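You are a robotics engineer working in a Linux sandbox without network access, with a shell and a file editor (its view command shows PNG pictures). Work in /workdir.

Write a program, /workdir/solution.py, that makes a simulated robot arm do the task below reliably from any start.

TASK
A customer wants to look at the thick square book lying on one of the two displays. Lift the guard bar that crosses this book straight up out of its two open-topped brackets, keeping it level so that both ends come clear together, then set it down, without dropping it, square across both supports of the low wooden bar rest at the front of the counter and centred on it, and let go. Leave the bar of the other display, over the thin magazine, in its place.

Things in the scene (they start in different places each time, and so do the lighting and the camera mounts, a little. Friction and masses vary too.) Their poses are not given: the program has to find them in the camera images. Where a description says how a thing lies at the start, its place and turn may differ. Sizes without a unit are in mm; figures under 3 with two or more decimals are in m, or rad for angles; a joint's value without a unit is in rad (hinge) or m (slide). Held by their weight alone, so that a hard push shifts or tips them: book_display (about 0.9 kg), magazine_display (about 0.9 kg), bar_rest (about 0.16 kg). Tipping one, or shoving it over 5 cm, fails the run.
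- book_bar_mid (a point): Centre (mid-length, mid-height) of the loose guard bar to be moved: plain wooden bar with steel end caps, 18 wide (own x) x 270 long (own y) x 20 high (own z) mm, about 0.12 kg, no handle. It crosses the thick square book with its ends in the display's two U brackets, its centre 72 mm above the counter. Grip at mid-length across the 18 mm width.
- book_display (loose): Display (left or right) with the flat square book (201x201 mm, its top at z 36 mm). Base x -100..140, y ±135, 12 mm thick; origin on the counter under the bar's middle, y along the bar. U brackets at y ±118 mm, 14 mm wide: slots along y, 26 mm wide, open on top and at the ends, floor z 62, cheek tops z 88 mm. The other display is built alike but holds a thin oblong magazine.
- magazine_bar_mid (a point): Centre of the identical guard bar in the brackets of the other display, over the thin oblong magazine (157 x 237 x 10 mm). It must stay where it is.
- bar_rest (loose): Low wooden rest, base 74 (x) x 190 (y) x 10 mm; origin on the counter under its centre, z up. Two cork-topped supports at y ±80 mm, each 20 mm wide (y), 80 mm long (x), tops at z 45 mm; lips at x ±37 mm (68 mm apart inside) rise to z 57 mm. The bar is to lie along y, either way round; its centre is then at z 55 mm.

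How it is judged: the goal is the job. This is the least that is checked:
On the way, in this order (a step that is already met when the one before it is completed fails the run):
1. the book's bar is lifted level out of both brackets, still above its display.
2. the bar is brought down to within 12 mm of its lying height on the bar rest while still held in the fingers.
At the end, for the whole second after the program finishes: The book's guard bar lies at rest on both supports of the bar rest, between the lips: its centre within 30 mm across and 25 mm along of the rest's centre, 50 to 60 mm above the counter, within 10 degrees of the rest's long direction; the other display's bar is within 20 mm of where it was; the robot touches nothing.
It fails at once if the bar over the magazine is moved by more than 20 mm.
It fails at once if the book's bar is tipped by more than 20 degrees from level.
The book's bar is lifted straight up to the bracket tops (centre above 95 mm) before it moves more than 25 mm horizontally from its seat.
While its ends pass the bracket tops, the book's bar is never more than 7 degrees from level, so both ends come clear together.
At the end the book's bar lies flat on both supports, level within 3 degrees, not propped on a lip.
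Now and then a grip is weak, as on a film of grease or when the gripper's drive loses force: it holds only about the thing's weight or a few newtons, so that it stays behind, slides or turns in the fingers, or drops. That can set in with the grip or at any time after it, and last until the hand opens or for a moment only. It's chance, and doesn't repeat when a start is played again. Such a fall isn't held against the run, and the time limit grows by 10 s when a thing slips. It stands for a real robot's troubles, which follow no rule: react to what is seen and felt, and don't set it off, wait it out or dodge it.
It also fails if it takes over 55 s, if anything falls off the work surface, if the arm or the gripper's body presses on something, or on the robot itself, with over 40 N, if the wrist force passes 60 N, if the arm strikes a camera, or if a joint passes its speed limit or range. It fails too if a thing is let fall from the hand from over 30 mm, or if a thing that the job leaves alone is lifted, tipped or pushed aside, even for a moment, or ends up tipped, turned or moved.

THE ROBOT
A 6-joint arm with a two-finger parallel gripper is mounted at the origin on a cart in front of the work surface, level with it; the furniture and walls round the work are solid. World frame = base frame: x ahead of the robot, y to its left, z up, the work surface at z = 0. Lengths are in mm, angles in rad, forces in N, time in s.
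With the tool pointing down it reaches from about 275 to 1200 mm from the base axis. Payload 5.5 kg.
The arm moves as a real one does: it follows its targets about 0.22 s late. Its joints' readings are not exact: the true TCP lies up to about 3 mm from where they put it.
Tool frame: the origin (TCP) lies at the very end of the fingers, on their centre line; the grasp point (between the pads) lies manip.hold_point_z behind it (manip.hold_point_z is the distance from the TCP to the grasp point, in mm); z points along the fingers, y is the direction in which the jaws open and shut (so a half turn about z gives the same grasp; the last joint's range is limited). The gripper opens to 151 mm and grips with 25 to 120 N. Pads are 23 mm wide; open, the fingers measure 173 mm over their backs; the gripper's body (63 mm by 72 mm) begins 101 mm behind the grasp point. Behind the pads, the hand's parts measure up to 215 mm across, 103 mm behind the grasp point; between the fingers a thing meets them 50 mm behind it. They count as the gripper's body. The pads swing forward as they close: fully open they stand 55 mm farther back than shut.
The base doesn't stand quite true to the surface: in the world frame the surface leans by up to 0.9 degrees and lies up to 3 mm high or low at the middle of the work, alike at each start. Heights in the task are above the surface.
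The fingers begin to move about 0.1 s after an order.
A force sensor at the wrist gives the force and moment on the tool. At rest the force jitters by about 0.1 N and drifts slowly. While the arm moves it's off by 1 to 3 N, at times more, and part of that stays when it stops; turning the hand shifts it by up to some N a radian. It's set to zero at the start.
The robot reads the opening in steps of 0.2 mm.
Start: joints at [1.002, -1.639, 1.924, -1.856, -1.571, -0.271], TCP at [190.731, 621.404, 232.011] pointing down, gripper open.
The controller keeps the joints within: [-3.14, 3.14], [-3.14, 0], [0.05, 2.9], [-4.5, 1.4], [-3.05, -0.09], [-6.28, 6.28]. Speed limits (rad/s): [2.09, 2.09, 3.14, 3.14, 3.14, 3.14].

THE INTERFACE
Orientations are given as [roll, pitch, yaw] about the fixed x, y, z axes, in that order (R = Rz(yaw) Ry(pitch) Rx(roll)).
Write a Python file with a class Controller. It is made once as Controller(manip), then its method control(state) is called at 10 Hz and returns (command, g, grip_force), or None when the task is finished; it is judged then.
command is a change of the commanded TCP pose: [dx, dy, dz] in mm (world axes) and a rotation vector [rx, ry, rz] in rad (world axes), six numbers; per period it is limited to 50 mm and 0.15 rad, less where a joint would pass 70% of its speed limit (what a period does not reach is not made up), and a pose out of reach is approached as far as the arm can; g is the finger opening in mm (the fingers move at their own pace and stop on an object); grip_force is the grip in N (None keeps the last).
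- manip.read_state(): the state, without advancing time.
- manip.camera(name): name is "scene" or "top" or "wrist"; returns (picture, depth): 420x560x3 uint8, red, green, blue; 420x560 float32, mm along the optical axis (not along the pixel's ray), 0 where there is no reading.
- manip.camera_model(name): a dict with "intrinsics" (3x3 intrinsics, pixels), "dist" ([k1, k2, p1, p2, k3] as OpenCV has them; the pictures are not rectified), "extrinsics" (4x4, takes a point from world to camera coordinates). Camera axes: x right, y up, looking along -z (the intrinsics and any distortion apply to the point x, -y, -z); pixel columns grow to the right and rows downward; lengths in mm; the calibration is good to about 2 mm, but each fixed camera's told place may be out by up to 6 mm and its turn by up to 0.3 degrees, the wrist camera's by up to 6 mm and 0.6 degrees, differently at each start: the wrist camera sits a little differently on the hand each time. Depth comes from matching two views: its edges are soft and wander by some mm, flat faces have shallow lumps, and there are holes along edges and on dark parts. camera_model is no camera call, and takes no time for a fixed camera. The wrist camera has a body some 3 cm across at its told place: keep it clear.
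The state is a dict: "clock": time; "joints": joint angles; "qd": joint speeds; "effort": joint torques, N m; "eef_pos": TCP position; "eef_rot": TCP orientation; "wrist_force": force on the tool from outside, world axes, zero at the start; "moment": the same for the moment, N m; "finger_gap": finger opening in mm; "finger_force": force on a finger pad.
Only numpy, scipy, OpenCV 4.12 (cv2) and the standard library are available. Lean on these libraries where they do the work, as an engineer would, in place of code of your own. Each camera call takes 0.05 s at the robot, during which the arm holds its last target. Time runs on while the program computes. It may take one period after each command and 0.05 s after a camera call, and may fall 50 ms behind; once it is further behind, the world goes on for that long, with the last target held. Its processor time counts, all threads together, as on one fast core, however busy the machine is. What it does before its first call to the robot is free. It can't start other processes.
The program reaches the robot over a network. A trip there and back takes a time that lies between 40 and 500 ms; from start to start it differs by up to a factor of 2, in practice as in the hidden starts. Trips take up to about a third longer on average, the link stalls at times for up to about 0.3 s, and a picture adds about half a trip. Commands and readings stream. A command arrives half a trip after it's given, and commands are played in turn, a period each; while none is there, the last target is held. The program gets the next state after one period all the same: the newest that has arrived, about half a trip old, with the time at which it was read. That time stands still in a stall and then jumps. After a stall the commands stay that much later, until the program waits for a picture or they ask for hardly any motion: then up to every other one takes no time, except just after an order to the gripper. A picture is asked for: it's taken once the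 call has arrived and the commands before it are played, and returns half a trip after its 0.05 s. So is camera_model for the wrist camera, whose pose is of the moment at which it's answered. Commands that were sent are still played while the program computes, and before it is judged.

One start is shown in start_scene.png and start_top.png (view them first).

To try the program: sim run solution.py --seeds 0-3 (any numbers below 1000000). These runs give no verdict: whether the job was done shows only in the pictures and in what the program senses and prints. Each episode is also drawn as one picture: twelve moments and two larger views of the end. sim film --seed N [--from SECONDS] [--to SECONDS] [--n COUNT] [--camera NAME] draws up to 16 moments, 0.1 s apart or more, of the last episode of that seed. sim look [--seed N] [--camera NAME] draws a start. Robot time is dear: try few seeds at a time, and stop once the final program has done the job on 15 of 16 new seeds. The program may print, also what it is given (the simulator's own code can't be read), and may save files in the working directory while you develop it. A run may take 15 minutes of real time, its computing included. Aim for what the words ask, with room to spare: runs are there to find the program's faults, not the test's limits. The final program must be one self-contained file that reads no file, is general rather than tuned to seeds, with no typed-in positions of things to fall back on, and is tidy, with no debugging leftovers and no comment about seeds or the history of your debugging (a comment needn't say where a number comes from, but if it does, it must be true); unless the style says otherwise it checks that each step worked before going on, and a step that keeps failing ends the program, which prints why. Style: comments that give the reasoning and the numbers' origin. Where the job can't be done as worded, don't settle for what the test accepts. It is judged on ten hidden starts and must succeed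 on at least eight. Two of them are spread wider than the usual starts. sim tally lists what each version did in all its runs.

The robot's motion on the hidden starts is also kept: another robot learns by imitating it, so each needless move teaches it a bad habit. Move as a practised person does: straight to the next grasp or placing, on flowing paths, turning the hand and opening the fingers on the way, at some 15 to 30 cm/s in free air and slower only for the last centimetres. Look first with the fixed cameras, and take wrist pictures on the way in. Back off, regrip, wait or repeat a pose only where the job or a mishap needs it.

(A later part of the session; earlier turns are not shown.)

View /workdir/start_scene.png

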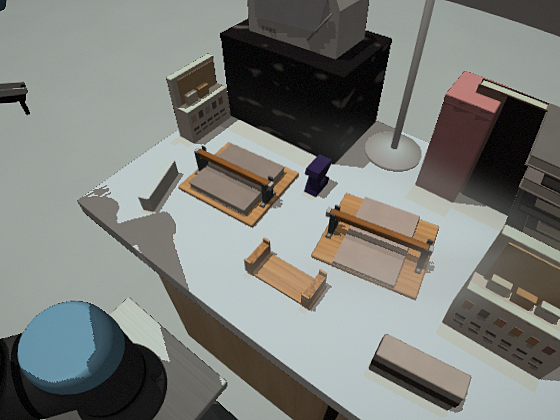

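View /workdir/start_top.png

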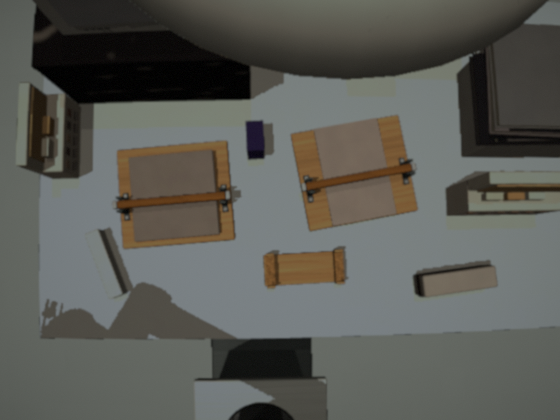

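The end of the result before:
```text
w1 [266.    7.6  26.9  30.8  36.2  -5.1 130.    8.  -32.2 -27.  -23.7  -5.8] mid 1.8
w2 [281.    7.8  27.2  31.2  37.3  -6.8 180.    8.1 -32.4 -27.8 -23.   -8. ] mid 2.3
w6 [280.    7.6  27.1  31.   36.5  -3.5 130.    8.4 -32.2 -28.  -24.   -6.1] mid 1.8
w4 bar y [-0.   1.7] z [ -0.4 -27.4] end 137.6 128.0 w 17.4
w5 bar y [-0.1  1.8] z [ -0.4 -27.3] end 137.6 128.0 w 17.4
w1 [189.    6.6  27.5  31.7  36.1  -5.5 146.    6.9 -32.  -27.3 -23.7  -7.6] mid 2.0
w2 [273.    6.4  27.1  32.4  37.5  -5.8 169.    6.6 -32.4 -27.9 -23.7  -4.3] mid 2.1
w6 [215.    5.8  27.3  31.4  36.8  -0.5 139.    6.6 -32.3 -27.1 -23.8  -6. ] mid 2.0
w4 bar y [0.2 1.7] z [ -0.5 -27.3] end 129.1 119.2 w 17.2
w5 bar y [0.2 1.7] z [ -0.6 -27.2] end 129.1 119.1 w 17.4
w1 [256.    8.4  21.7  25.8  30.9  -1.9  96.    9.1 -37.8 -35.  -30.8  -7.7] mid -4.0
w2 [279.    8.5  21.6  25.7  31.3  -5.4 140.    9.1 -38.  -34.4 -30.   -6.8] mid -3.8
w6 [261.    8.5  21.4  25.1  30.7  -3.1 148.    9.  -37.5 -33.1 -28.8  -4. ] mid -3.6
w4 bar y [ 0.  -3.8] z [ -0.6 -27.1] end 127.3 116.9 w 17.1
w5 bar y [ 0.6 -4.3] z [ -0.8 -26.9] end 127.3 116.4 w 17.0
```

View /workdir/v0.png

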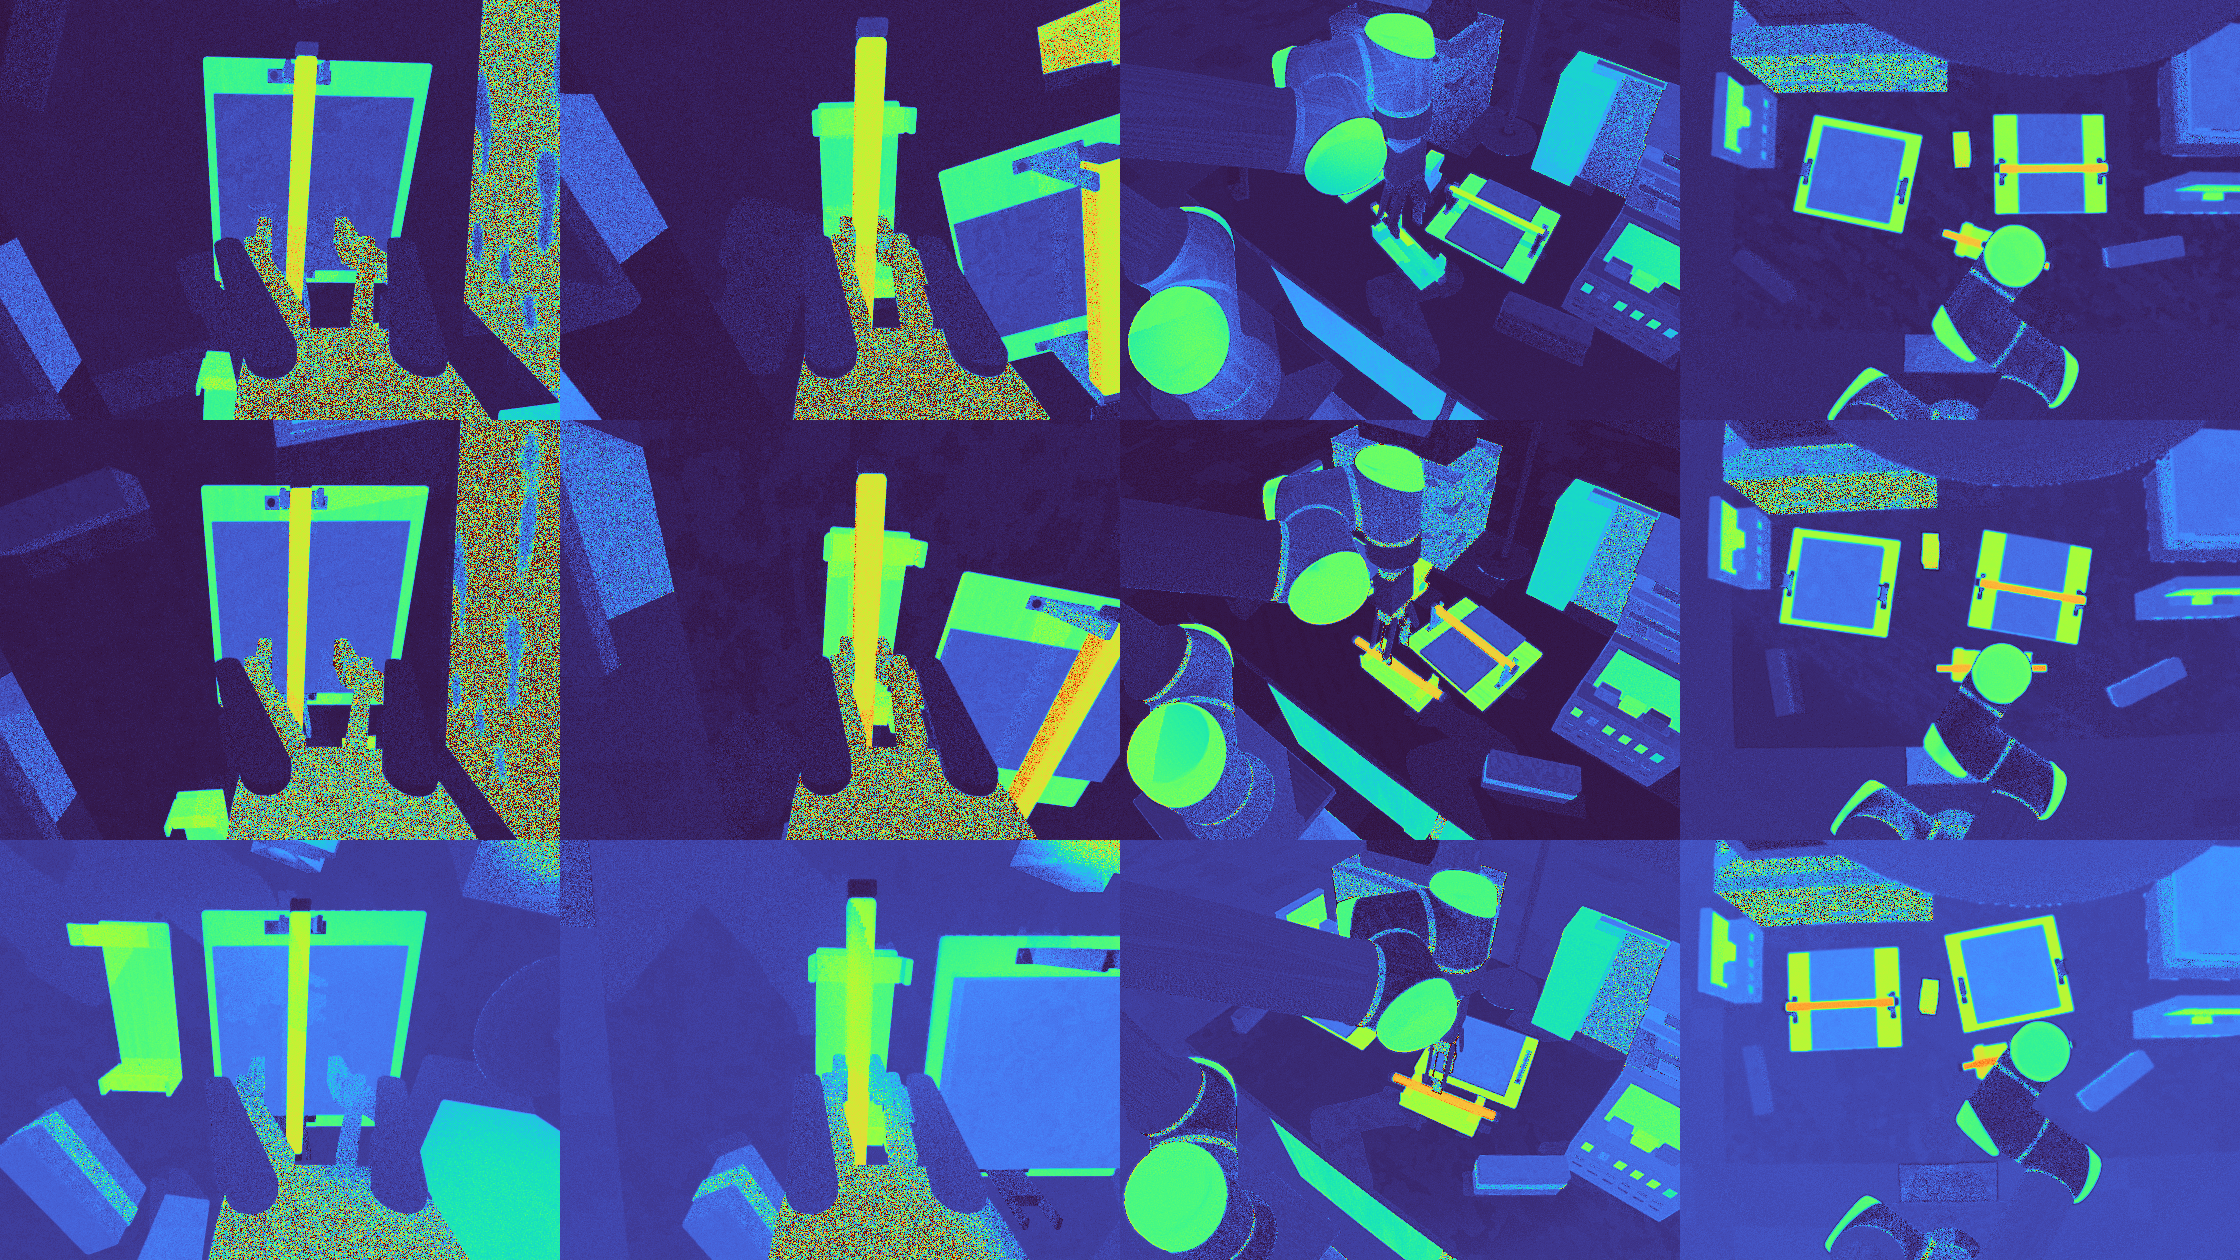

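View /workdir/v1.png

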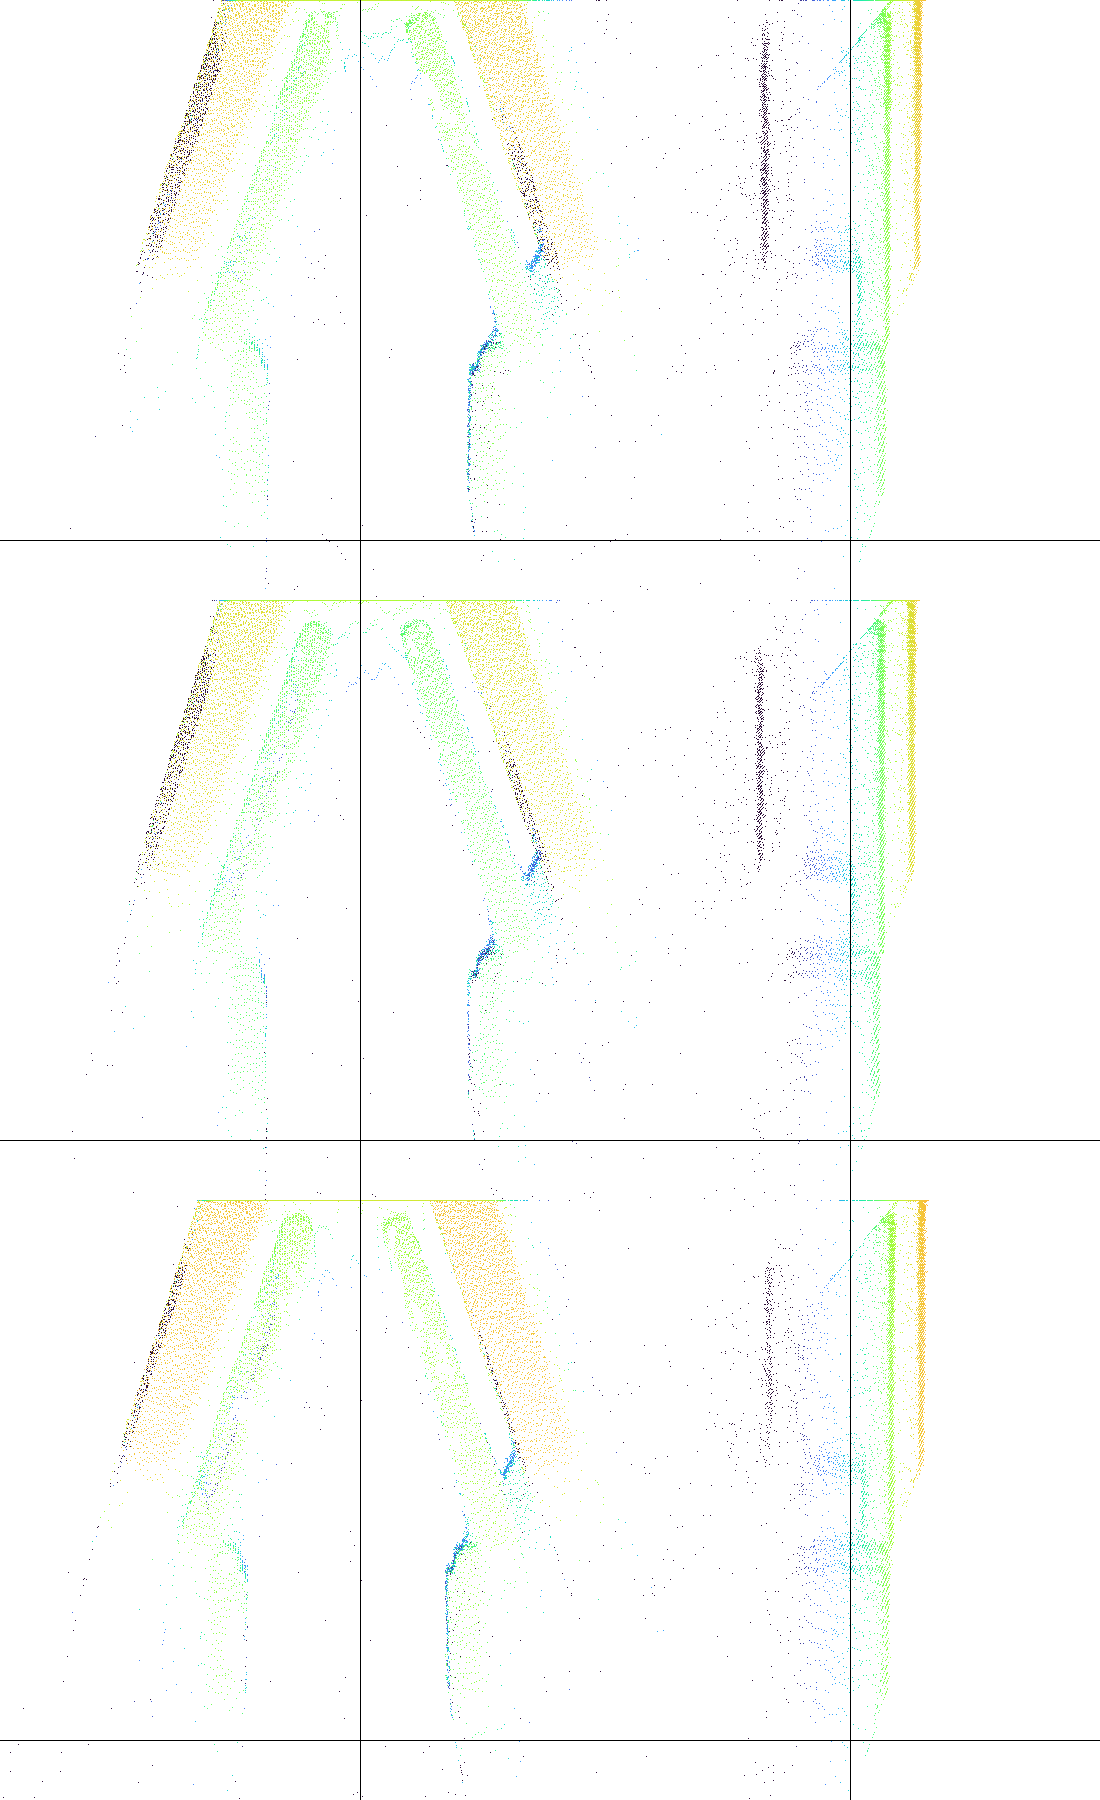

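```bash
cd /workdir; cat > solution.py <<'E'
"""Lift the guard bar off the book's display and lay it on the bar rest.

The fixed cameras find the two displays and the rest, and map what stands in the way. The wrist
camera, calibrated on the fingers it sees, gives the last millimetres at each end of the carry.
Things are found by their shape in the depth pictures, since glare and shadow change colours.

Units are mm, rad, N and s. Poses are 4x4 matrices. Bar and rest frames are those of the task
(y along the bar, z up), with +y towards the wrist camera's side of the hand: the "near" end.
"""
import cv2
import numpy as np
from scipy import ndimage
from scipy.spatial.transform import Rotation, Slerp
from scipy.stats import siegelslopes

# Sizes from the task.
PERIOD = 0.1
BAR_HALF_LENGTH = 135.0
BAR_HALF_HEIGHT = 10.0
SEAT_Z = 72.0               # bar centre in the brackets
BOOK_TOP = 36.0
MAGAZINE_TOP = 22.0         # 12 of base and 10 of magazine
SUPPORT_Y = 80.0
SUPPORT_TOP = 45.0
PAD_HALF_WIDTH = 11.5
FINGER_THICKNESS = 11.0     # (173 over the backs - 151 of opening) / 2

# Hand.
OPENING = 50.0              # 16 a side round the bar, more than the fixed cameras can be out
GRIP_FORCE = 30.0           # ample for a bar that weighs 1.2 N
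HELD_GAP = (12.0, 25.0)     # the pads give, so the bar read 16; rolled over it is 2 wider
# The outer finger links form a V. Measured in wrist pictures at OPENING: half its width 105
# behind the TCP (mean over many camera mountings), and how that grows per mm towards the tips.
LINK_Z, LINK_HALF_SPAN, LINK_SLOPE = -105.0, 40.0, 0.33

# Motion.
FREE_SPEED = 280.0
NEAR_SPEED = 90.0           # between the brackets, and for the last centimetres
ACCELERATION = 700.0        # adds only 7 % to the bar's weight
TURN_SPEED = 0.8            # well below the interface's limits, so no command is cut short
CLEARANCE = 15.0            # kept above and beside things on the counter
LOOK_HEIGHT = 70.0          # above the grasp: tips 40 over the bar, its near end well in view
HOVER_HEIGHT = 25.0         # above the supports: clears the 12 high lips
# Contact with the rest measured about 17 N/mm, so the touch is slow and the command never gets
# far ahead of the arm, however late the readings are.
TOUCH_SPEED = 4.0
TOUCH_LEAD = 1.2
TOUCH_FORCE = 1.5           # the reading wandered by about 0.3 N in a slow descent
BUMP_FORCE = 15.0           # far above the sensor's error in motion, far below the 60 N limit
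MAX_MISHAPS = 5

# Height map of the counter within reach.
CELL = 5.0
MAP_ORIGIN = np.array([250.0, -650.0])
MAP_SHAPE = (160, 260)
MAP_CEILING = 400.0         # leaves out the lamp shade, which hangs above the arm's paths

# A shape is a list of (band of heights, region in |x|, |y| that must lie in the band).
DISPLAY_SHAPE = [((70, 95), lambda x, y: (x < 9) & (y < BAR_HALF_LENGTH)),      # the bar
                 ((5, 48), lambda x, y: (x > 25) & (x < 70) & (y < 100))]       # what it guards
REST_SHAPE = [((35, 63), lambda x, y: (x < 40) & (abs(y - SUPPORT_Y) < 10)),    # supports
              ((5, 20), lambda x, y: (x < 32) & (y < 58)),                      # base
              ((-10, 25), lambda x, y: (x > 48) & (x < 60) & (y < 95))]         # low beside it
MIN_MATCH = 0.5             # true matches scored about 0.9 or more, clutter about 0.3 at most

UP = np.array([0.0, 0.0, 1.0])
# Tool axes in the bar's frame: x along the bar, the jaws across it, the fingers pointing down.
GRASP_TURN = np.array([[0.0, 1, 0], [1, 0, 0], [0, 0, -1]])


class Mishap(Exception):
    """A step went wrong and may be tried again."""


class GiveUp(Exception):
    """The job cannot go on."""


# ---------------------------------------------------------------------------------- geometry

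def pose(position, turn=np.eye(3)):
    frame = np.eye(4)
    frame[:3, :3], frame[:3, 3] = turn, position
    return frame


def pose_along(position, direction):
    """The frame with y along `direction` and x horizontal."""
    y = direction / np.linalg.norm(direction)
    x = np.cross(y, UP)
    x /= np.linalg.norm(x)
    return pose(position, np.column_stack([x, y, np.cross(x, y)]))


def tool_pose(state):
    return pose(state["eef_pos"], Rotation.from_euler("xyz", state["eef_rot"]).as_matrix())


def raised(frame, height):
    return pose(height * UP) @ frame


def from_frame(frame, points):
    return points @ frame[:3, :3].T + frame[:3, 3]


def to_frame(frame, points):
    return (points - frame[:3, 3]) @ frame[:3, :3]


def turn_between(a, b):
    return Rotation.from_matrix(b[:3, :3] @ a[:3, :3].T).as_rotvec()


def inside(points, x=None, y=None, z=None):
    """The points within the given (low, high) ranges."""
    for axis, limits in enumerate((x, y, z)):
        if limits is not None:
            points = points[(points[:, axis] > limits[0]) & (points[:, axis] < limits[1])]
    return points


def edges(values):
    """The two ends of a spread of values, stray readings left out."""
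    return np.percentile(values, [2, 98])


# -------------------------------------------------------------------------------- perception

class Camera:
    """Turns one camera's pictures into points, in the world or in a frame that carries it."""

    def __init__(self, manip, name, carrier=np.eye(4)):
        self.manip, self.name = manip, name
        model = manip.camera_model(name)
        self.mount = np.linalg.inv(model["extrinsics"] @ carrier)
        rows, columns = np.mgrid[:420, :560].astype(np.float32)
        pixels = np.dstack([columns, rows]).reshape(-1, 1, 2)
        flat = cv2.undistortPoints(pixels, model["intrinsics"], model["dist"]).reshape(-1, 2)
        self.rays = np.column_stack([flat[:, 0], -flat[:, 1], -np.ones(len(flat))])

    def capture(self):
        """Points and their colours."""
        picture, depth = self.manip.camera(self.name)
        # Soft edges leave points in mid-air behind high things such as the lamp and the arm.
        # Steps of over 120 are taken out; the bar's own edges, at 82 high, stay in.
        kernel = np.ones((3, 3), np.uint8)
        nearest = cv2.erode(np.where(depth > 0, depth, np.inf), kernel)
        good = np.flatnonzero((depth > 0) & (cv2.dilate(depth, kernel) - nearest < 120))
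        points = self.rays.take(good, axis=0) * depth.ravel()[good, None]
        return from_frame(self.mount, points), picture.reshape(-1, 3).take(good, axis=0)


def fit_counter(points):
    """The counter as z = a x + b y + c; it is most of what lies near z = 0."""
    low = inside(points[::11], x=(MAP_ORIGIN[0], np.inf), z=(-25, 25))
    if len(low) < 200:
        raise GiveUp("the counter is not in view")
    design = np.column_stack([low[:, :2], np.ones(len(low))])
    plane = np.array([0.0, 0.0, np.percentile(low[:, 2], 40)])
    for tolerance in (8, 6, 4, 3, 3):
        near = abs(design @ plane - low[:, 2]) < tolerance
        plane = np.linalg.lstsq(design[near], low[near, 2], rcond=None)[0]
    return plane


def counter_z(plane, points):
    return points[..., :2] @ plane[:2] + plane[2]


def levelled(points):
    """z becomes height above the counter as this camera sees it, which cancels its z error."""
    return points - np.outer(counter_z(fit_counter(points), points), UP)


def on_counter(plane, frame):
    """The world pose of a frame that is given in heights above the counter."""
    centre, along = frame[:3, 3], frame[:3, 1]
    return pose_along(centre + counter_z(plane, centre) * UP, along + along[:2] @ plane[:2] * UP)


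def cells_of(points):
    cells = np.round((points[:, :2] - MAP_ORIGIN) / CELL).astype(int)
    return tuple(np.clip(cells, 0, np.array(MAP_SHAPE) - 1).T)


def height_map(points):
    """The highest reading in each cell. The rim stays 0 and stands for all that is off the map."""
    low, high = MAP_ORIGIN + CELL, MAP_ORIGIN + CELL * (np.array(MAP_SHAPE) - 2)
    points = inside(points, (low[0], high[0]), (low[1], high[1]), (0, MAP_CEILING))
    heights = np.zeros(MAP_SHAPE, np.float32)
    np.maximum.at(heights, cells_of(points), points[:, 2].astype(np.float32))
    return heights


def match_shape(heights, shape, count, name):
    """The `count` best poses of a shape. Its parts' scores multiply, so each must be there."""
    reach = int(BAR_HALF_LENGTH / CELL) + 1
    dx, dy = np.mgrid[-reach:reach + 1, -reach:reach + 1] * CELL
    yaws = np.radians(np.arange(-90, 90, 5))
    scores = np.ones((len(yaws), *MAP_SHAPE), np.float32)
    for (low, high), region in shape:
        band = ((heights > low) & (heights < high)).astype(np.float32)
        for score, cos, sin in zip(scores, np.cos(yaws), np.sin(yaws)):
            mask = region(abs(dx * cos + dy * sin), abs(dy * cos - dx * sin)).astype(np.float32)
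            score *= cv2.filter2D(band, -1, mask / mask.sum(), borderType=cv2.BORDER_CONSTANT)
    found = []
    for _ in range(count):
        k, i, j = np.unravel_index(scores.argmax(), scores.shape)
        if scores[k, i, j] < MIN_MATCH:
            raise GiveUp(f"cannot find {name}")
        found.append(pose([*(MAP_ORIGIN + CELL * np.array([i, j])), 0],
                          Rotation.from_euler("z", yaws[k]).as_matrix()))
        scores[:, max(i - reach, 0):i + reach, max(j - reach, 0):j + reach] = 0
    return found


def find_book_display(heights, points):
    """Of the two displays, the one with the higher surface on both sides of its bar."""
    displays = match_shape(heights, DISPLAY_SHAPE, 2, "both displays")
    tops = [np.median(inside(to_frame(d, points), (-70, 70), (-60, 60), (0, 55))[:, 2])
            for d in displays]
    if not min(tops) < (BOOK_TOP + MAGAZINE_TOP) / 2 < max(tops):
        raise GiveUp("cannot tell the book from the magazine")
    return displays[int(np.argmax(tops))]


def support_centre(points, rest, side):
    """Middle of the top of one support (side +1 or -1), in the rest's frame."""
    y = side * SUPPORT_Y
    seen = inside(to_frame(rest, points), (-58, 58), (y - 26, y + 26),
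                  (SUPPORT_TOP - 4, SUPPORT_TOP + 15))
    cork = inside(seen, x=(-32, 32), z=(SUPPORT_TOP - 4, SUPPORT_TOP + 4))
    if len(cork) < 30:
        raise Mishap("a support of the rest is not in view")
    return np.array([edges(seen[:, 0]).mean(), edges(cork[:, 1]).mean(), np.median(cork[:, 2])])


def find_rest(heights, points):
    """The match is only as fine as its grid; the line between the supports is finer."""
    rest = match_shape(heights, REST_SHAPE, 1, "the bar rest")[0]
    near, far = (from_frame(rest, support_centre(points, rest, side)) * [1, 1, 0]
                 for side in (1, -1))
    return pose_along((near + far) / 2, near - far)


def mount_error(points):
    """How far the fingers, open to OPENING, appear from where they are (tool frame)."""
    pad_faces, pad_middles, link_middles = [], [], []
    hand = inside(points, x=(-25, 35), z=(LINK_Z - 15, -15))
    for side in (1, -1):
        finger = hand[hand[:, 1] * side > 0]
        pad, link = inside(finger, z=(-35, -15)), inside(finger, z=(LINK_Z - 15, LINK_Z + 15))
        if min(len(pad), len(link)) < 30:
            raise Mishap("the wrist camera does not show the fingers")
        # Of each part, use the flat side that faces the camera: the points with the largest x.
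        pad, link = (p[abs(p[:, 0] - np.percentile(p[:, 0], 80)) < 2] for p in (pad, link))
        pad_faces.append(np.median(pad[:, 0]))
        pad_middles.append(edges(pad[:, 1]).mean())
        link_middles.append(edges(side * link[:, 1] - LINK_SLOPE * (link[:, 2] - LINK_Z)).mean())
    return np.array([np.mean(pad_faces) - PAD_HALF_WIDTH, np.mean(pad_middles),
                     (LINK_HALF_SPAN - np.mean(link_middles)) / LINK_SLOPE])


def without_hand(points):
    """Wrist points (tool frame) less the hand, which is 63 thick and ends at the TCP."""
    return points[(points[:, 2] > 5) | ((points[:, 0] > 28) & (points[:, 2] > -100))]


def fit_bar(points, guess, slack):
    """The bar's pose from wrist points, within `slack` in height of a guess; None if not there.

    In each slice across the bar, its top is the highest surface and about 18 wide. Lines through
    the slices give the axis. The hand hides the far end, so the middle comes from the near end.
    """
    bar = guess
    top = BAR_HALF_HEIGHT
    points = from_frame(bar, inside(to_frame(bar, points), (-35, 35), (-110, 190),
                                    (top - slack - 10, top + slack + 10)))
    for side, height in ((28, slack), (16, 6)):
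        window = inside(to_frame(bar, points), x=(-side, side), z=(top - height, top + height))
        ridge = []
        for y in np.arange(-100, 130, 10):
            cut = inside(window, y=(y, y + 10))
            if len(cut) < 40:
                continue
            cut = cut[abs(cut[:, 2] - np.sort(cut[:, 2])[-20]) < 4]
            left, right = edges(cut[:, 0])
            if 12 < right - left < 25:
                ridge.append([(left + right) / 2, *np.median(cut[:, 1:], axis=0)])
        if len(ridge) < 5:
            return None
        x, y, z = np.transpose(ridge)
        (dx, x0), (dz, z0) = siegelslopes(x, y), siegelslopes(z, y)
        bar = pose_along(from_frame(bar, np.array([x0, 0, z0 - top])), bar[:3, :3] @ [dx, 1, dz])
    strip = np.sort(inside(to_frame(bar, points), (-6, 6), (40, 190), (top - 3, top + 3))[:, 1])
    strip = max(np.split(strip, np.flatnonzero(np.diff(strip) > 6) + 1), key=len)
    if len(strip) < 100:
        return None
    return bar @ pose([0, strip[-3] - BAR_HALF_LENGTH, 0])


def find_fallen_bar(points, colours, start_heights):
    """A line of wood-coloured points where there was nothing at the start; None if not seen."""
    red, green, blue = colours.astype(float).T
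    wooden = (red > 1.3 * blue + 8) & (red > green)
    new = points[:, 2] > ndimage.maximum_filter(start_heights, 3)[cells_of(points)] + 7
    # One point per cell, so that the close wrist camera does not outvote the others.
    points = np.unique(np.round(inside(points[wooden & new], z=(0, 125)) / CELL), axis=0) * CELL
    if len(points) < 50:
        return None
    best = points[:0]
    for a, b in np.random.default_rng(0).choice(points, (200, 2)):
        if np.linalg.norm((b - a)[:2]) > 80:
            line = pose_along((a + b) / 2, b - a)
            near = inside(to_frame(line, points), (-16, 16), (-200, 200), (-10, 10))
            best = max(best, from_frame(line, near), key=len)
    if len(best) < 50:
        return None
    along = np.linalg.svd(best - best.mean(axis=0), full_matrices=False)[2][0]
    line = pose_along(best.mean(axis=0), along if along[1] > 0 else -along)
    seen = to_frame(line, best)
    ends = edges(seen[:, 1])
    # With 190 of it seen, the middle is near enough for the wrist camera to find the end.
    if ends[1] - ends[0] < 190:
        return None
    return line @ pose([0, ends.mean(), np.percentile(seen[:, 2], 70) - BAR_HALF_HEIGHT])


def choose_grasp(points, bar, depth):
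    """The hand's pose in the bar's frame, and the opening to go in with.

    Mid-length, tips `depth` below the bar's centre, unless the bar has fallen onto or beside
    something: then shallower, narrower or off centre, with at least half its height in the pads.
    """
    around = inside(to_frame(bar, points), (-45, 45), (-65, 65), (-80, 30))
    around[:, 0] = abs(around[:, 0])
    for y in (0, 15, -15, 30, -30, 45, -45):
        for opening in (OPENING, 32.0):
            below = inside(around, (14, opening / 2 + FINGER_THICKNESS + 3),
                           (y - PAD_HALF_WIDTH - 3, y + PAD_HALF_WIDTH + 3))
            if len(below) < 50:
                continue
            tip = max(-depth, np.percentile(below[:, 2], 95) + 4)
            if tip <= 0:
                return pose([0, y, tip], GRASP_TURN), opening
    raise Mishap("there is no room for the fingers beside the bar")


# ------------------------------------------------------------------------------------- paths

def bezier(a, corner, b):
    u = np.linspace(0, 1, 25)[:, None]
    return (1 - u) ** 2 * a + 2 * u * (1 - u) * corner + u ** 2 * b


def timed(corners, start, goal, end_speed=0.0):
    """One pose per period along a polyline from start to goal.

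    Speed is low within 30 mm of either end and limited by the acceleration, in bends too. The
    hand turns in step with its sideways progress, so it keeps still in a vertical stretch.
    """
    along = np.r_[0, np.cumsum(np.linalg.norm(np.diff(corners, axis=0), axis=1) + 1e-6)]
    s, step = np.linspace(0, along[-1], max(int(along[-1] / 2), 10), retstep=True)
    path = np.column_stack([np.interp(s, along, c) for c in np.transpose(corners)])
    sideways = np.r_[0, np.cumsum(np.linalg.norm(np.diff(path[:, :2], axis=0), axis=1) + 1e-6)]
    share = sideways / sideways[-1]
    turn = np.linalg.norm(turn_between(start, goal)) * np.gradient(share, step)
    bend = np.linalg.norm(np.gradient(np.gradient(path, step, axis=0), step, axis=0), axis=1)
    speed = np.min([np.where(np.minimum(s, s[::-1]) < 30, NEAR_SPEED, FREE_SPEED),
                    np.sqrt(ACCELERATION / (bend + 1e-9)), TURN_SPEED / (turn + 1e-9)], axis=0)
    speed[0], speed[-1] = 0.0, end_speed
    speed = np.sqrt(np.min(speed ** 2 + 2 * ACCELERATION * abs(s[:, None] - s), axis=1))
    clock = np.r_[0, np.cumsum(2 * step / (speed[1:] + speed[:-1]))]
    ticks = np.linspace(0, clock[-1], int(np.ceil(clock[-1] / PERIOD)) + 1)[1:]
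    positions = np.column_stack([np.interp(ticks, clock, c) for c in path.T])
    slerp = Slerp([0, 1], Rotation.from_matrix([start[:3, :3], goal[:3, :3]]))
    return list(map(pose, positions, slerp(np.interp(ticks, clock, share)).as_matrix()))


def vertical_move(start, goal):
    """Mostly up or down: any sideways correction is done in the first half."""
    a, b = start[:3, 3], goal[:3, 3]
    u = np.linspace(0, 1, 40)
    early = np.sin(np.pi * np.minimum(u, 0.5)) ** 2
    return timed(a + np.column_stack([early, early, u]) * (b - a), start, goal)


class Obstacles:
    """Plans the hand's way over what stands on the counter."""

    # The hand's lowest outer points at OPENING (tool frame): finger tips, knuckles, camera.
    HAND = np.array([[0, -30, 0], [0, 0, 0], [0, 30, 0], [0, -65, -50], [0, 65, -50],
                     [30, 0, -110], [-30, 0, -110], [60, -19, -200], [100, -19, -200]], float)
    BEND = 25.0             # least height of the bend between a vertical and the way across

    def __init__(self, heights, plane):
        self.heights = ndimage.maximum_filter(heights, 2 * int(CLEARANCE / CELL) + 1)
        self.plane = plane

    def shortfall(self, tool, held):
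        """How much higher the hand, and the bar if `held` gives its pose in it, must be."""
        outline = self.HAND
        if held is not None:
            underside = np.linspace([0, -BAR_HALF_LENGTH, -BAR_HALF_HEIGHT],
                                    [0, BAR_HALF_LENGTH, -BAR_HALF_HEIGHT], 19)
            outline = np.vstack([outline] + [from_frame(held, underside + [x, 0, 0])
                                             for x in (-9, 9)])
        points = from_frame(tool, outline)
        needed = self.heights[cells_of(points)] + counter_z(self.plane, points) + CLEARANCE
        return max(0.0, np.max(needed - points[:, 2]))

    def route(self, start, goal, held=None, lift=0.0, end_speed=0.0):
        """Straight up by `lift` or until clear, across as low as is safe, and down towards goal.

        It ends above the goal if something stands close to that.
        """
        lift = max(lift, self.shortfall(start, held))
        goal = raised(goal, self.shortfall(goal, held))
        a, b = start[:3, 3] + lift * UP, goal[:3, 3]
        for level in np.arange(0, MAP_CEILING, 10) + min(a[2], b[2]) + self.BEND:
            over_a = np.r_[a[:2], max(level, a[2] + (self.BEND if lift else 0))]
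            over_b = np.r_[b[:2], max(level, b[2] + self.BEND, (a[2] + b[2]) / 2)]
            across = over_b - over_a
            leave, arrive = (across * min(0.5, 2 * height / (np.linalg.norm(across) + 1e-6))
                             for height in (over_a[2] - a[2], over_b[2] - b[2]))
            corners = np.vstack([start[:3, 3], bezier(a, over_a, over_a + leave),
                                 bezier(over_b - arrive, over_b, b)])
            poses = timed(corners, start, goal, end_speed)
            if all(self.shortfall(p, held) < 2 for p in poses
                   if np.linalg.norm(p[:2, 3] - a[:2]) > 1):
                return poses
        raise GiveUp("there is no clear way over the counter")


# ----------------------------------------------------------------------------------- the job

class Controller:
    """The steps are generators that yield one command per period."""

    def __init__(self, manip):
        cv2.setNumThreads(1)    # the time of all threads counts
        self.manip = manip
        self.state = None
        self.target = None      # commanded TCP pose
        self.opening = OPENING
        self.calibrated = False
        self.bar = None         # where the bar lies, or would land if let go; None if unknown
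        self.held = None        # the bar's pose in the tool frame while it is gripped
        self.steps = self.job()

    def control(self, state):
        self.state = state
        return next(self.steps, None)

    def job(self):
        try:
            self.survey()
            for _ in range(MAX_MISHAPS):
                try:
                    if self.held is None:
                        yield from self.pick()
                    yield from self.carry()
                    yield from self.lay_down()
                    print("Done: the bar lies on the rest.")
                    return
                except Mishap as mishap:
                    print(f"At {self.state['clock']:.1f} s: {mishap}.")
            raise GiveUp(f"{MAX_MISHAPS} tries went wrong, for the reasons above")
        except (GiveUp, Mishap) as reason:
            print(f"Stopping: {reason}.")

    # Moving and sensing.

    def command(self, target):
        change = np.r_[target[:3, 3] - self.target[:3, 3], turn_between(self.target, target)]
        self.target = target
        return change, self.opening, GRIP_FORCE

    def lag(self):
        return self.state["eef_pos"] - self.target[:3, 3]

    def follow(self, poses):
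        """Play poses, watching for a lost bar and for a collision."""
        for target in poses:
            yield self.command(target)
            if self.held is not None and self.state["finger_gap"] < HELD_GAP[0]:
                self.held = None
                raise Mishap("the bar slipped out of the fingers")
            force = self.state["wrist_force"]
            if np.linalg.norm(force) > BUMP_FORCE:
                # Take back the command's lead over the arm, and give way by 3 mm.
                retreat = pose(3 * force / np.linalg.norm(force)) @ tool_pose(self.state)
                for _ in range(4):
                    yield self.command(retreat)
                raise Mishap("bumped into something")

    def settle(self, tolerance, axes=slice(3)):
        """Let the arm, which runs 0.22 s late, come within `tolerance` of its target."""
        for _ in range(20):
            if np.linalg.norm(self.lag()[axes]) < tolerance:
                return
            yield from self.follow([self.target])
        raise GiveUp("the arm does not reach its target")

    def look(self):
        """Wrist points in the tool frame, and the hand's pose when they were taken."""
        before = self.state
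        points, _ = self.wrist.capture()
        after = self.state = self.manip.read_state()
        if not self.calibrated:
            error = mount_error(points)
            self.wrist.mount = pose(-error) @ self.wrist.mount
            points -= error
            self.calibrated = True
        # The picture is older than the reading that follows it by about the call's 0.05 s.
        back = 0.05 / max(after["clock"] - before["clock"], 0.05)
        tool = pose(back * (before["eef_pos"] - after["eef_pos"])) @ tool_pose(after)
        return without_hand(points), tool

    def close(self):
        self.opening = 0.0
        for _ in range(15):
            before = self.state
            yield from self.follow([self.target])
            gap = self.state["finger_gap"]
            fresh = self.state["clock"] > before["clock"]
            if fresh and gap < HELD_GAP[1] and abs(gap - before["finger_gap"]) < 0.5:
                break
        if not HELD_GAP[0] < gap < HELD_GAP[1]:
            raise Mishap("the fingers did not close on the bar")

    def release(self):
        self.held, self.opening = None, OPENING
        for _ in range(20):
            yield self.command(self.target)
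            if self.state["finger_gap"] > HELD_GAP[1]:
                return
        raise GiveUp("the fingers do not open")

    def touch_down(self, goal):
        """Lower the bar until its weight is taken, which is expected with the hand at `goal`."""
        yield from self.follow(vertical_move(self.target, raised(goal, 1.5)))
        yield from self.settle(3.0)
        free = min(self.state["wrist_force"][2], 0.0)
        for _ in range(40):
            if self.state["wrist_force"][2] > free + TOUCH_FORCE:
                yield self.command(raised(self.target, max(self.lag()[2] - 0.2, 0.0)))
                return
            # A weak grip lets the bar slide up unfelt; 3 mm past the measured height it is down.
            if self.state["eef_pos"][2] < goal[2, 3] - 3:
                return
            step = np.clip(TOUCH_LEAD - self.lag()[2], 0.0, TOUCH_SPEED * PERIOD)
            yield self.command(raised(self.target, -step))
        raise Mishap("the bar did not touch down")

    # Steps.

    def survey(self):
        """Find the book's bar, the rest and the obstacles while the arm is out of the way."""
        self.target = self.home = tool_pose(self.state)
        self.wrist = Camera(self.manip, "wrist", self.home)
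        self.fixed = [Camera(self.manip, name) for name in ("scene", "top")]
        clouds = [camera.capture()[0] for camera in self.fixed]
        self.plane = np.mean([fit_counter(cloud) for cloud in clouds], axis=0)
        points = inside(np.vstack([levelled(cloud) for cloud in clouds]), z=(4, MAP_CEILING))
        # The open hand, 215 across, is no obstacle to itself.
        points = points[np.linalg.norm(points[:, :2] - self.home[:2, 3], axis=1) > 140]
        heights = height_map(points)
        seat = raised(find_book_display(heights, points), SEAT_Z)
        self.bar = on_counter(self.plane, seat)
        self.rest = find_rest(heights, points)
        # Nor is the bar that is to be moved; its brackets, from 111 outwards, stay in the map.
        x, y, z = to_frame(seat, points).T
        others = points[(abs(x) > 30) | (abs(y) > 108) | (z < BOOK_TOP + 5 - SEAT_Z)]
        self.start_heights = cv2.medianBlur(height_map(others), 3)
        self.obstacles = Obstacles(self.start_heights, self.plane)

    def search(self):
        """Find a bar that fell: from just above, then with the arm drawn back out of the view."""
        above = raised(self.target, max(self.home[2, 3] - 50 - self.target[2, 3], 1.0))
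        for viewpoint in (above, self.home):
            yield from self.follow(vertical_move(self.target, above) if viewpoint is above
                                   else self.obstacles.route(self.target, viewpoint))
            yield from self.settle(1.0)
            views = [camera.capture() for camera in self.fixed]
            if viewpoint is above:
                points, colours = self.wrist.capture()
                views.append((from_frame(self.target, points), colours))
            bar = find_fallen_bar(np.vstack([levelled(points) for points, _ in views]),
                                  np.vstack([colours for _, colours in views]), self.start_heights)
            if bar is not None:
                return on_counter(self.plane, bar)
        raise GiveUp("cannot find the fallen bar")

    def pick(self):
        """Come down on the bar, measuring it on the way in, and grip it."""
        if self.opening < OPENING:
            yield from self.release()
        if self.bar is None:
            self.bar = yield from self.search()
        depth = self.manip.hold_point_z
        viewpoint = raised(self.bar @ pose([0, 0, -depth], GRASP_TURN), LOOK_HEIGHT)
        if np.linalg.norm(viewpoint[:2, 3] - self.target[:2, 3]) < 10:
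            yield from self.follow(vertical_move(self.target, viewpoint))
        else:
            yield from self.follow(self.obstacles.route(self.target, viewpoint,
                                                        end_speed=NEAR_SPEED))
        yield from self.settle(8.0, axes=slice(2))
        points, tool = self.look()
        points = from_frame(tool, points)
        self.bar = fit_bar(points, self.bar, 14)
        if self.bar is None:
            raise Mishap("the bar is not where it was expected")
        grasp, self.opening = choose_grasp(points, self.bar, depth)
        yield from self.follow(vertical_move(self.target, self.bar @ grasp))
        # The arm covers the last 6 mm before the fingers get to the bar.
        yield from self.settle(6.0)
        yield from self.close()
        self.held = np.linalg.inv(grasp)

    def measure_held(self, points, tool):
        """The bar's world pose while gripped; it may have slid or turned in the fingers."""
        bar = fit_bar(points, tool @ self.held, 45)
        if bar is None:
            raise Mishap("the bar is not seen in the fingers")
        self.held = np.linalg.inv(tool) @ bar
        return bar

    def hand_on_rest(self, plane):
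        """The hand's pose that lays the bar, as it is now held, level and centred on the rest."""
        lying = on_counter(plane, raised(self.rest, SUPPORT_TOP + BAR_HALF_HEIGHT))
        return lying @ np.linalg.inv(self.held)

    def carry(self):
        """Lift the bar straight out of the brackets and swing it over to the rest."""
        start, gripped = self.target, self.held
        # 26 of lift brings the bar's underside (62) to the cheek tops (88).
        poses = self.obstacles.route(start, raised(self.hand_on_rest(self.plane), HOVER_HEIGHT),
                                     self.held, lift=26 + CLEARANCE)
        check = next(i for i, p in enumerate(poses) if p[2, 3] > start[2, 3] + 15) + 1
        yield from self.follow(poses[:check])
        if self.bar is not None:
            # Is the bar coming along? Still between the cheeks, it is easily set back.
            points, tool = self.look()
            self.measure_held(from_frame(tool, points), tool)
            slip = np.linalg.inv(gripped) @ self.held
            if abs(slip[2, 3]) > 4 or abs(slip[2, 1]) > np.radians(2.5):
                sag = -slip[2, 3] + abs(slip[2, 1]) * BAR_HALF_LENGTH
                yield from self.touch_down(raised(start, max(sag, 0.0)))
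                yield from self.release()
                raise Mishap("the bar slid in the fingers, so it was set back")
        out = next(i for i, p in enumerate(poses) if p[2, 3] > start[2, 3] + 26 + CLEARANCE) + 3
        yield from self.follow(poses[check:out])
        self.bar = None
        yield from self.follow(poses[out:])

    def measure_rest(self, points):
        """Correct the rest's place by its near support; returns the counter in this picture."""
        plane = fit_counter(points)
        offset = support_centre(points, on_counter(plane, self.rest), 1)
        self.rest = self.rest @ pose(offset - [0, SUPPORT_Y, SUPPORT_TOP])
        return plane

    def lay_down(self):
        """Set the bar on the supports, let go, draw back and check how it lies."""
        yield from self.settle(6.0)
        # Bar and rest are measured in one picture, so the camera's errors cancel.
        points, tool = self.look()
        points = from_frame(tool, points)
        self.measure_held(points, tool)
        goal = self.hand_on_rest(self.measure_rest(points))
        lying = goal @ self.held
        yield from self.touch_down(goal)
        yield from self.release()
        yield from self.follow(vertical_move(self.target, raised(self.target, LOOK_HEIGHT)))
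        points, tool = self.look()
        points = from_frame(tool, points)
        self.bar = fit_bar(points, lying, 14)
        if self.bar is None:
            raise Mishap("the bar is not seen on the rest")
        plane = self.measure_rest(points)
        result = np.linalg.inv(on_counter(plane, self.rest)) @ self.bar
        # Each limit is well inside the task's: 30 and 25 mm off centre, 5 in height, 10 and 3 deg.
        off = abs(result[:3, 3] - [0, 0, SUPPORT_TOP + BAR_HALF_HEIGHT]) > [12, 12, 4]
        askew = abs(result[[0, 2], 1]) > np.radians([5, 2])
        if off.any() or askew.any():
            raise Mishap("the bar does not lie square and centred on the rest")
E
cat > t2.py <<'E'
from solution import *
import solution as S
import pickle,glob,time
np.set_printoptions(suppress=True,precision=1,linewidth=200)
class M:
    hold_point_z=18.
    def __init__(s,d): s.d=d
    def camera(s,n): return s.d[n][:2]
    def camera_model(s,n): return s.d[n][2]
def sh(T): return 'None' if T is None else '%s yaw %.2f tilt %.2f'%(T[:3,3],np.degrees(np.arctan2(-T[0,1],T[1,1])),np.degrees(np.arcsin(T[2,1])))
if __name__=='__main__':
  Hs=[]
  for f in sorted(glob.glob('data/g*')):
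    d=pickle.load(open(f,'rb'));c=Controller(M(d));c.state=d['st'];t=time.process_time();c.survey();t1=time.process_time()
    g=pose([0,0,-18],GRASP_TURN);p=c.obstacles.route(c.home,raised(c.bar@g,70),end_speed=90);c.held=np.linalg.inv(g);t2=time.process_time()
    q=c.obstacles.route(c.bar@g,raised(c.hand_on_rest(c.plane),25),c.held,41)
    print(sh(c.bar),sh(c.rest),'%.2f %.3f %.3f'%(t1-t,t2-t1,time.process_time()-t2),len(p),len(q),max(x[2,3] for x in p).round(),max(x[2,3] for x in q).round(),q[-1][2,3].round())
    Hs.append(cv2.applyColorMap(np.clip(c.start_heights*1.5,0,255).astype(np.uint8)[::-1,::-1],cv2.COLORMAP_TURBO))
  cv2.imwrite('v0.png',cv2.resize(np.vstack([np.hstack(Hs[i:i+2]) for i in range(0,8,2)]),None,fx=2,fy=2,interpolation=0))
  for f in sorted(glob.glob('data/p*')):
    d=pickle.load(open(f,'rb'));d['wrist']=d['w0'];m=M(d);c=Controller(m);c.state=d['w0'][3];c.survey();print(sh(c.bar),sh(c.rest));m0=c.wrist.mount.copy()
    for k in('w1','w2','w4','w5','w6'):
        d['wrist']=d[k];c.state=d[k][3];m.read_state=lambda:d[k][3];t=time.process_time();P,T=c.look();P=from_frame(T,P)
        if k in('w1','w2'):
            c.bar=fit_bar(P,c.bar,14);print(' ',k,sh(c.bar),(m0-c.wrist.mount)[:3,3],choose_grasp(P,c.bar,18)[0][:3,3] if k=='w1' else '',end='');c.held=np.linalg.inv(T)@c.bar
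        elif k=='w6': print(' ',k,sh(fit_bar(P,on_counter(c.plane,raised(c.rest,55)),14)),c.measure_rest(P)*[57,57,1],sh(c.rest),end='')
        else:
            b=c.measure_held(P,T);print(' ',k,sh(b),c.held[:3,3],end='')
            if k=='w5': print(' goal',c.hand_on_rest(c.measure_rest(P))[:3,3],sh(c.rest),'contact',[s['eef_pos'][2].round(1) for s,_ in d['log'] if s['wrist_force'][2]>10 and s['clock']>13][:1],end='')
        print('  t %.3f'%(time.process_time()-t))
E
OMP_NUM_THREADS=1 python3 t2.py
```

View /workdir/v0.png

```text
[ 675.  -160.    70.1] yaw 10.00 tilt 0.74 [ 500.7 -166.4    0. ] yaw 8.05 tilt 0.00 0.43 0.003 0.002 41 18 232.0 111.0 60.0
[ 670.  -195.    72.3] yaw -0.00 tilt 0.33 [412.4 123.6   0. ] yaw -16.87 tilt 0.00 0.40 0.003 0.002 42 26 232.0 117.0 65.0
[635.  265.   79.2] yaw -10.00 tilt 0.69 [436.  -98.6   0. ] yaw -5.40 tilt 0.00 0.40 0.002 0.002 29 26 232.0 123.0 65.0
[610.  230.   80.1] yaw -10.00 tilt 0.60 [ 449.6 -105.1    0. ] yaw -16.67 tilt 0.00 0.40 0.002 0.002 29 25 232.0 124.0 67.0
[ 615.  -165.    72.6] yaw -5.00 tilt 0.46 [429.6  -6.8   0. ] yaw 1.46 tilt 0.00 0.40 0.002 0.002 40 20 232.0 116.0 64.0
[520.  260.   81.1] yaw -0.00 tilt 0.46 [479.9  -4.1   0. ] yaw 4.87 tilt 0.00 0.40 0.002 0.002 26 21 232.0 124.0 69.0
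[ 550.  -265.    73.2] yaw -5.00 tilt 0.60 [432.6 121.    0. ] yaw -9.42 tilt 0.00 0.40 0.003 0.002 42 26 232.0 118.0 67.0
[645.  170.   72.2] yaw -10.00 tilt 0.46 [ 494.3 -176.8    0. ] yaw 7.25 tilt 0.00 0.40 0.002 0.002 31 25 232.0 116.0 60.0
[610.  230.   80.1] yaw -10.00 tilt 0.60 [ 449.6 -105.1    0. ] yaw -16.67 tilt 0.00
  w1 [611.4 236.3  81.6] yaw -11.49 tilt 0.44 [-3.6  1.8  3.3] [  0.   0. -18.]  t 0.022
  w2 [611.9 236.3  81.5] yaw -11.68 tilt 0.40 [-3.6  1.8  3.3]   t 0.015
  w4 [613.3 236.  141. ] yaw -11.15 tilt 0.43 [  6.5   0.2 -20.9]  t 0.014
  w5 [452.1 -98.9  91.3] yaw -17.85 tilt 0.36 [  6.4   0.2 -21. ] goal [ 450.6 -109.3   41.8] [ 452.7 -103.3   -0. ] yaw -16.67 tilt 0.00 contact [np.float64(41.9)]  t 0.019
  w6 [ 453.4 -100.    63.6] yaw -17.89 tilt 0.53 [-0.7  0.8 16. ] [ 454.2 -104.3   -0. ] yaw -16.67 tilt 0.00  t 0.020
[635.  265.   79.2] yaw -10.00 tilt 0.69 [436.  -98.6   0. ] yaw -5.40 tilt 0.00
Traceback (most recent call last):
  File "/workdir/t2.py", line 25, in <module>
    c.bar=fit_bar(P,c.bar,14);print(' ',k,sh(c.bar),(m0-c.wrist.mount)[:3,3],choose_grasp(P,c.bar,18)[0][:3,3] if k=='w1' else '',end='');c.held=np.linalg.inv(T)@c.bar
                                                                             ~~~~~~~~~~~~^^^^^^^^^^^^
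  File "/workdir/solution.py", line 336, in choose_grasp
    around = inside(to_frame(bar, points), (-45, 45), (-65, 65), (-80, 30))
                    ~~~~~~~~^^^^^^^^^^^^^
  File "/workdir/solution.py", line 108, in to_frame
    return (points - frame[:3, 3]) @ frame[:3, :3]
                     ~~~~~^^^^^^^
TypeError: 'NoneType' object is not subscriptable
```

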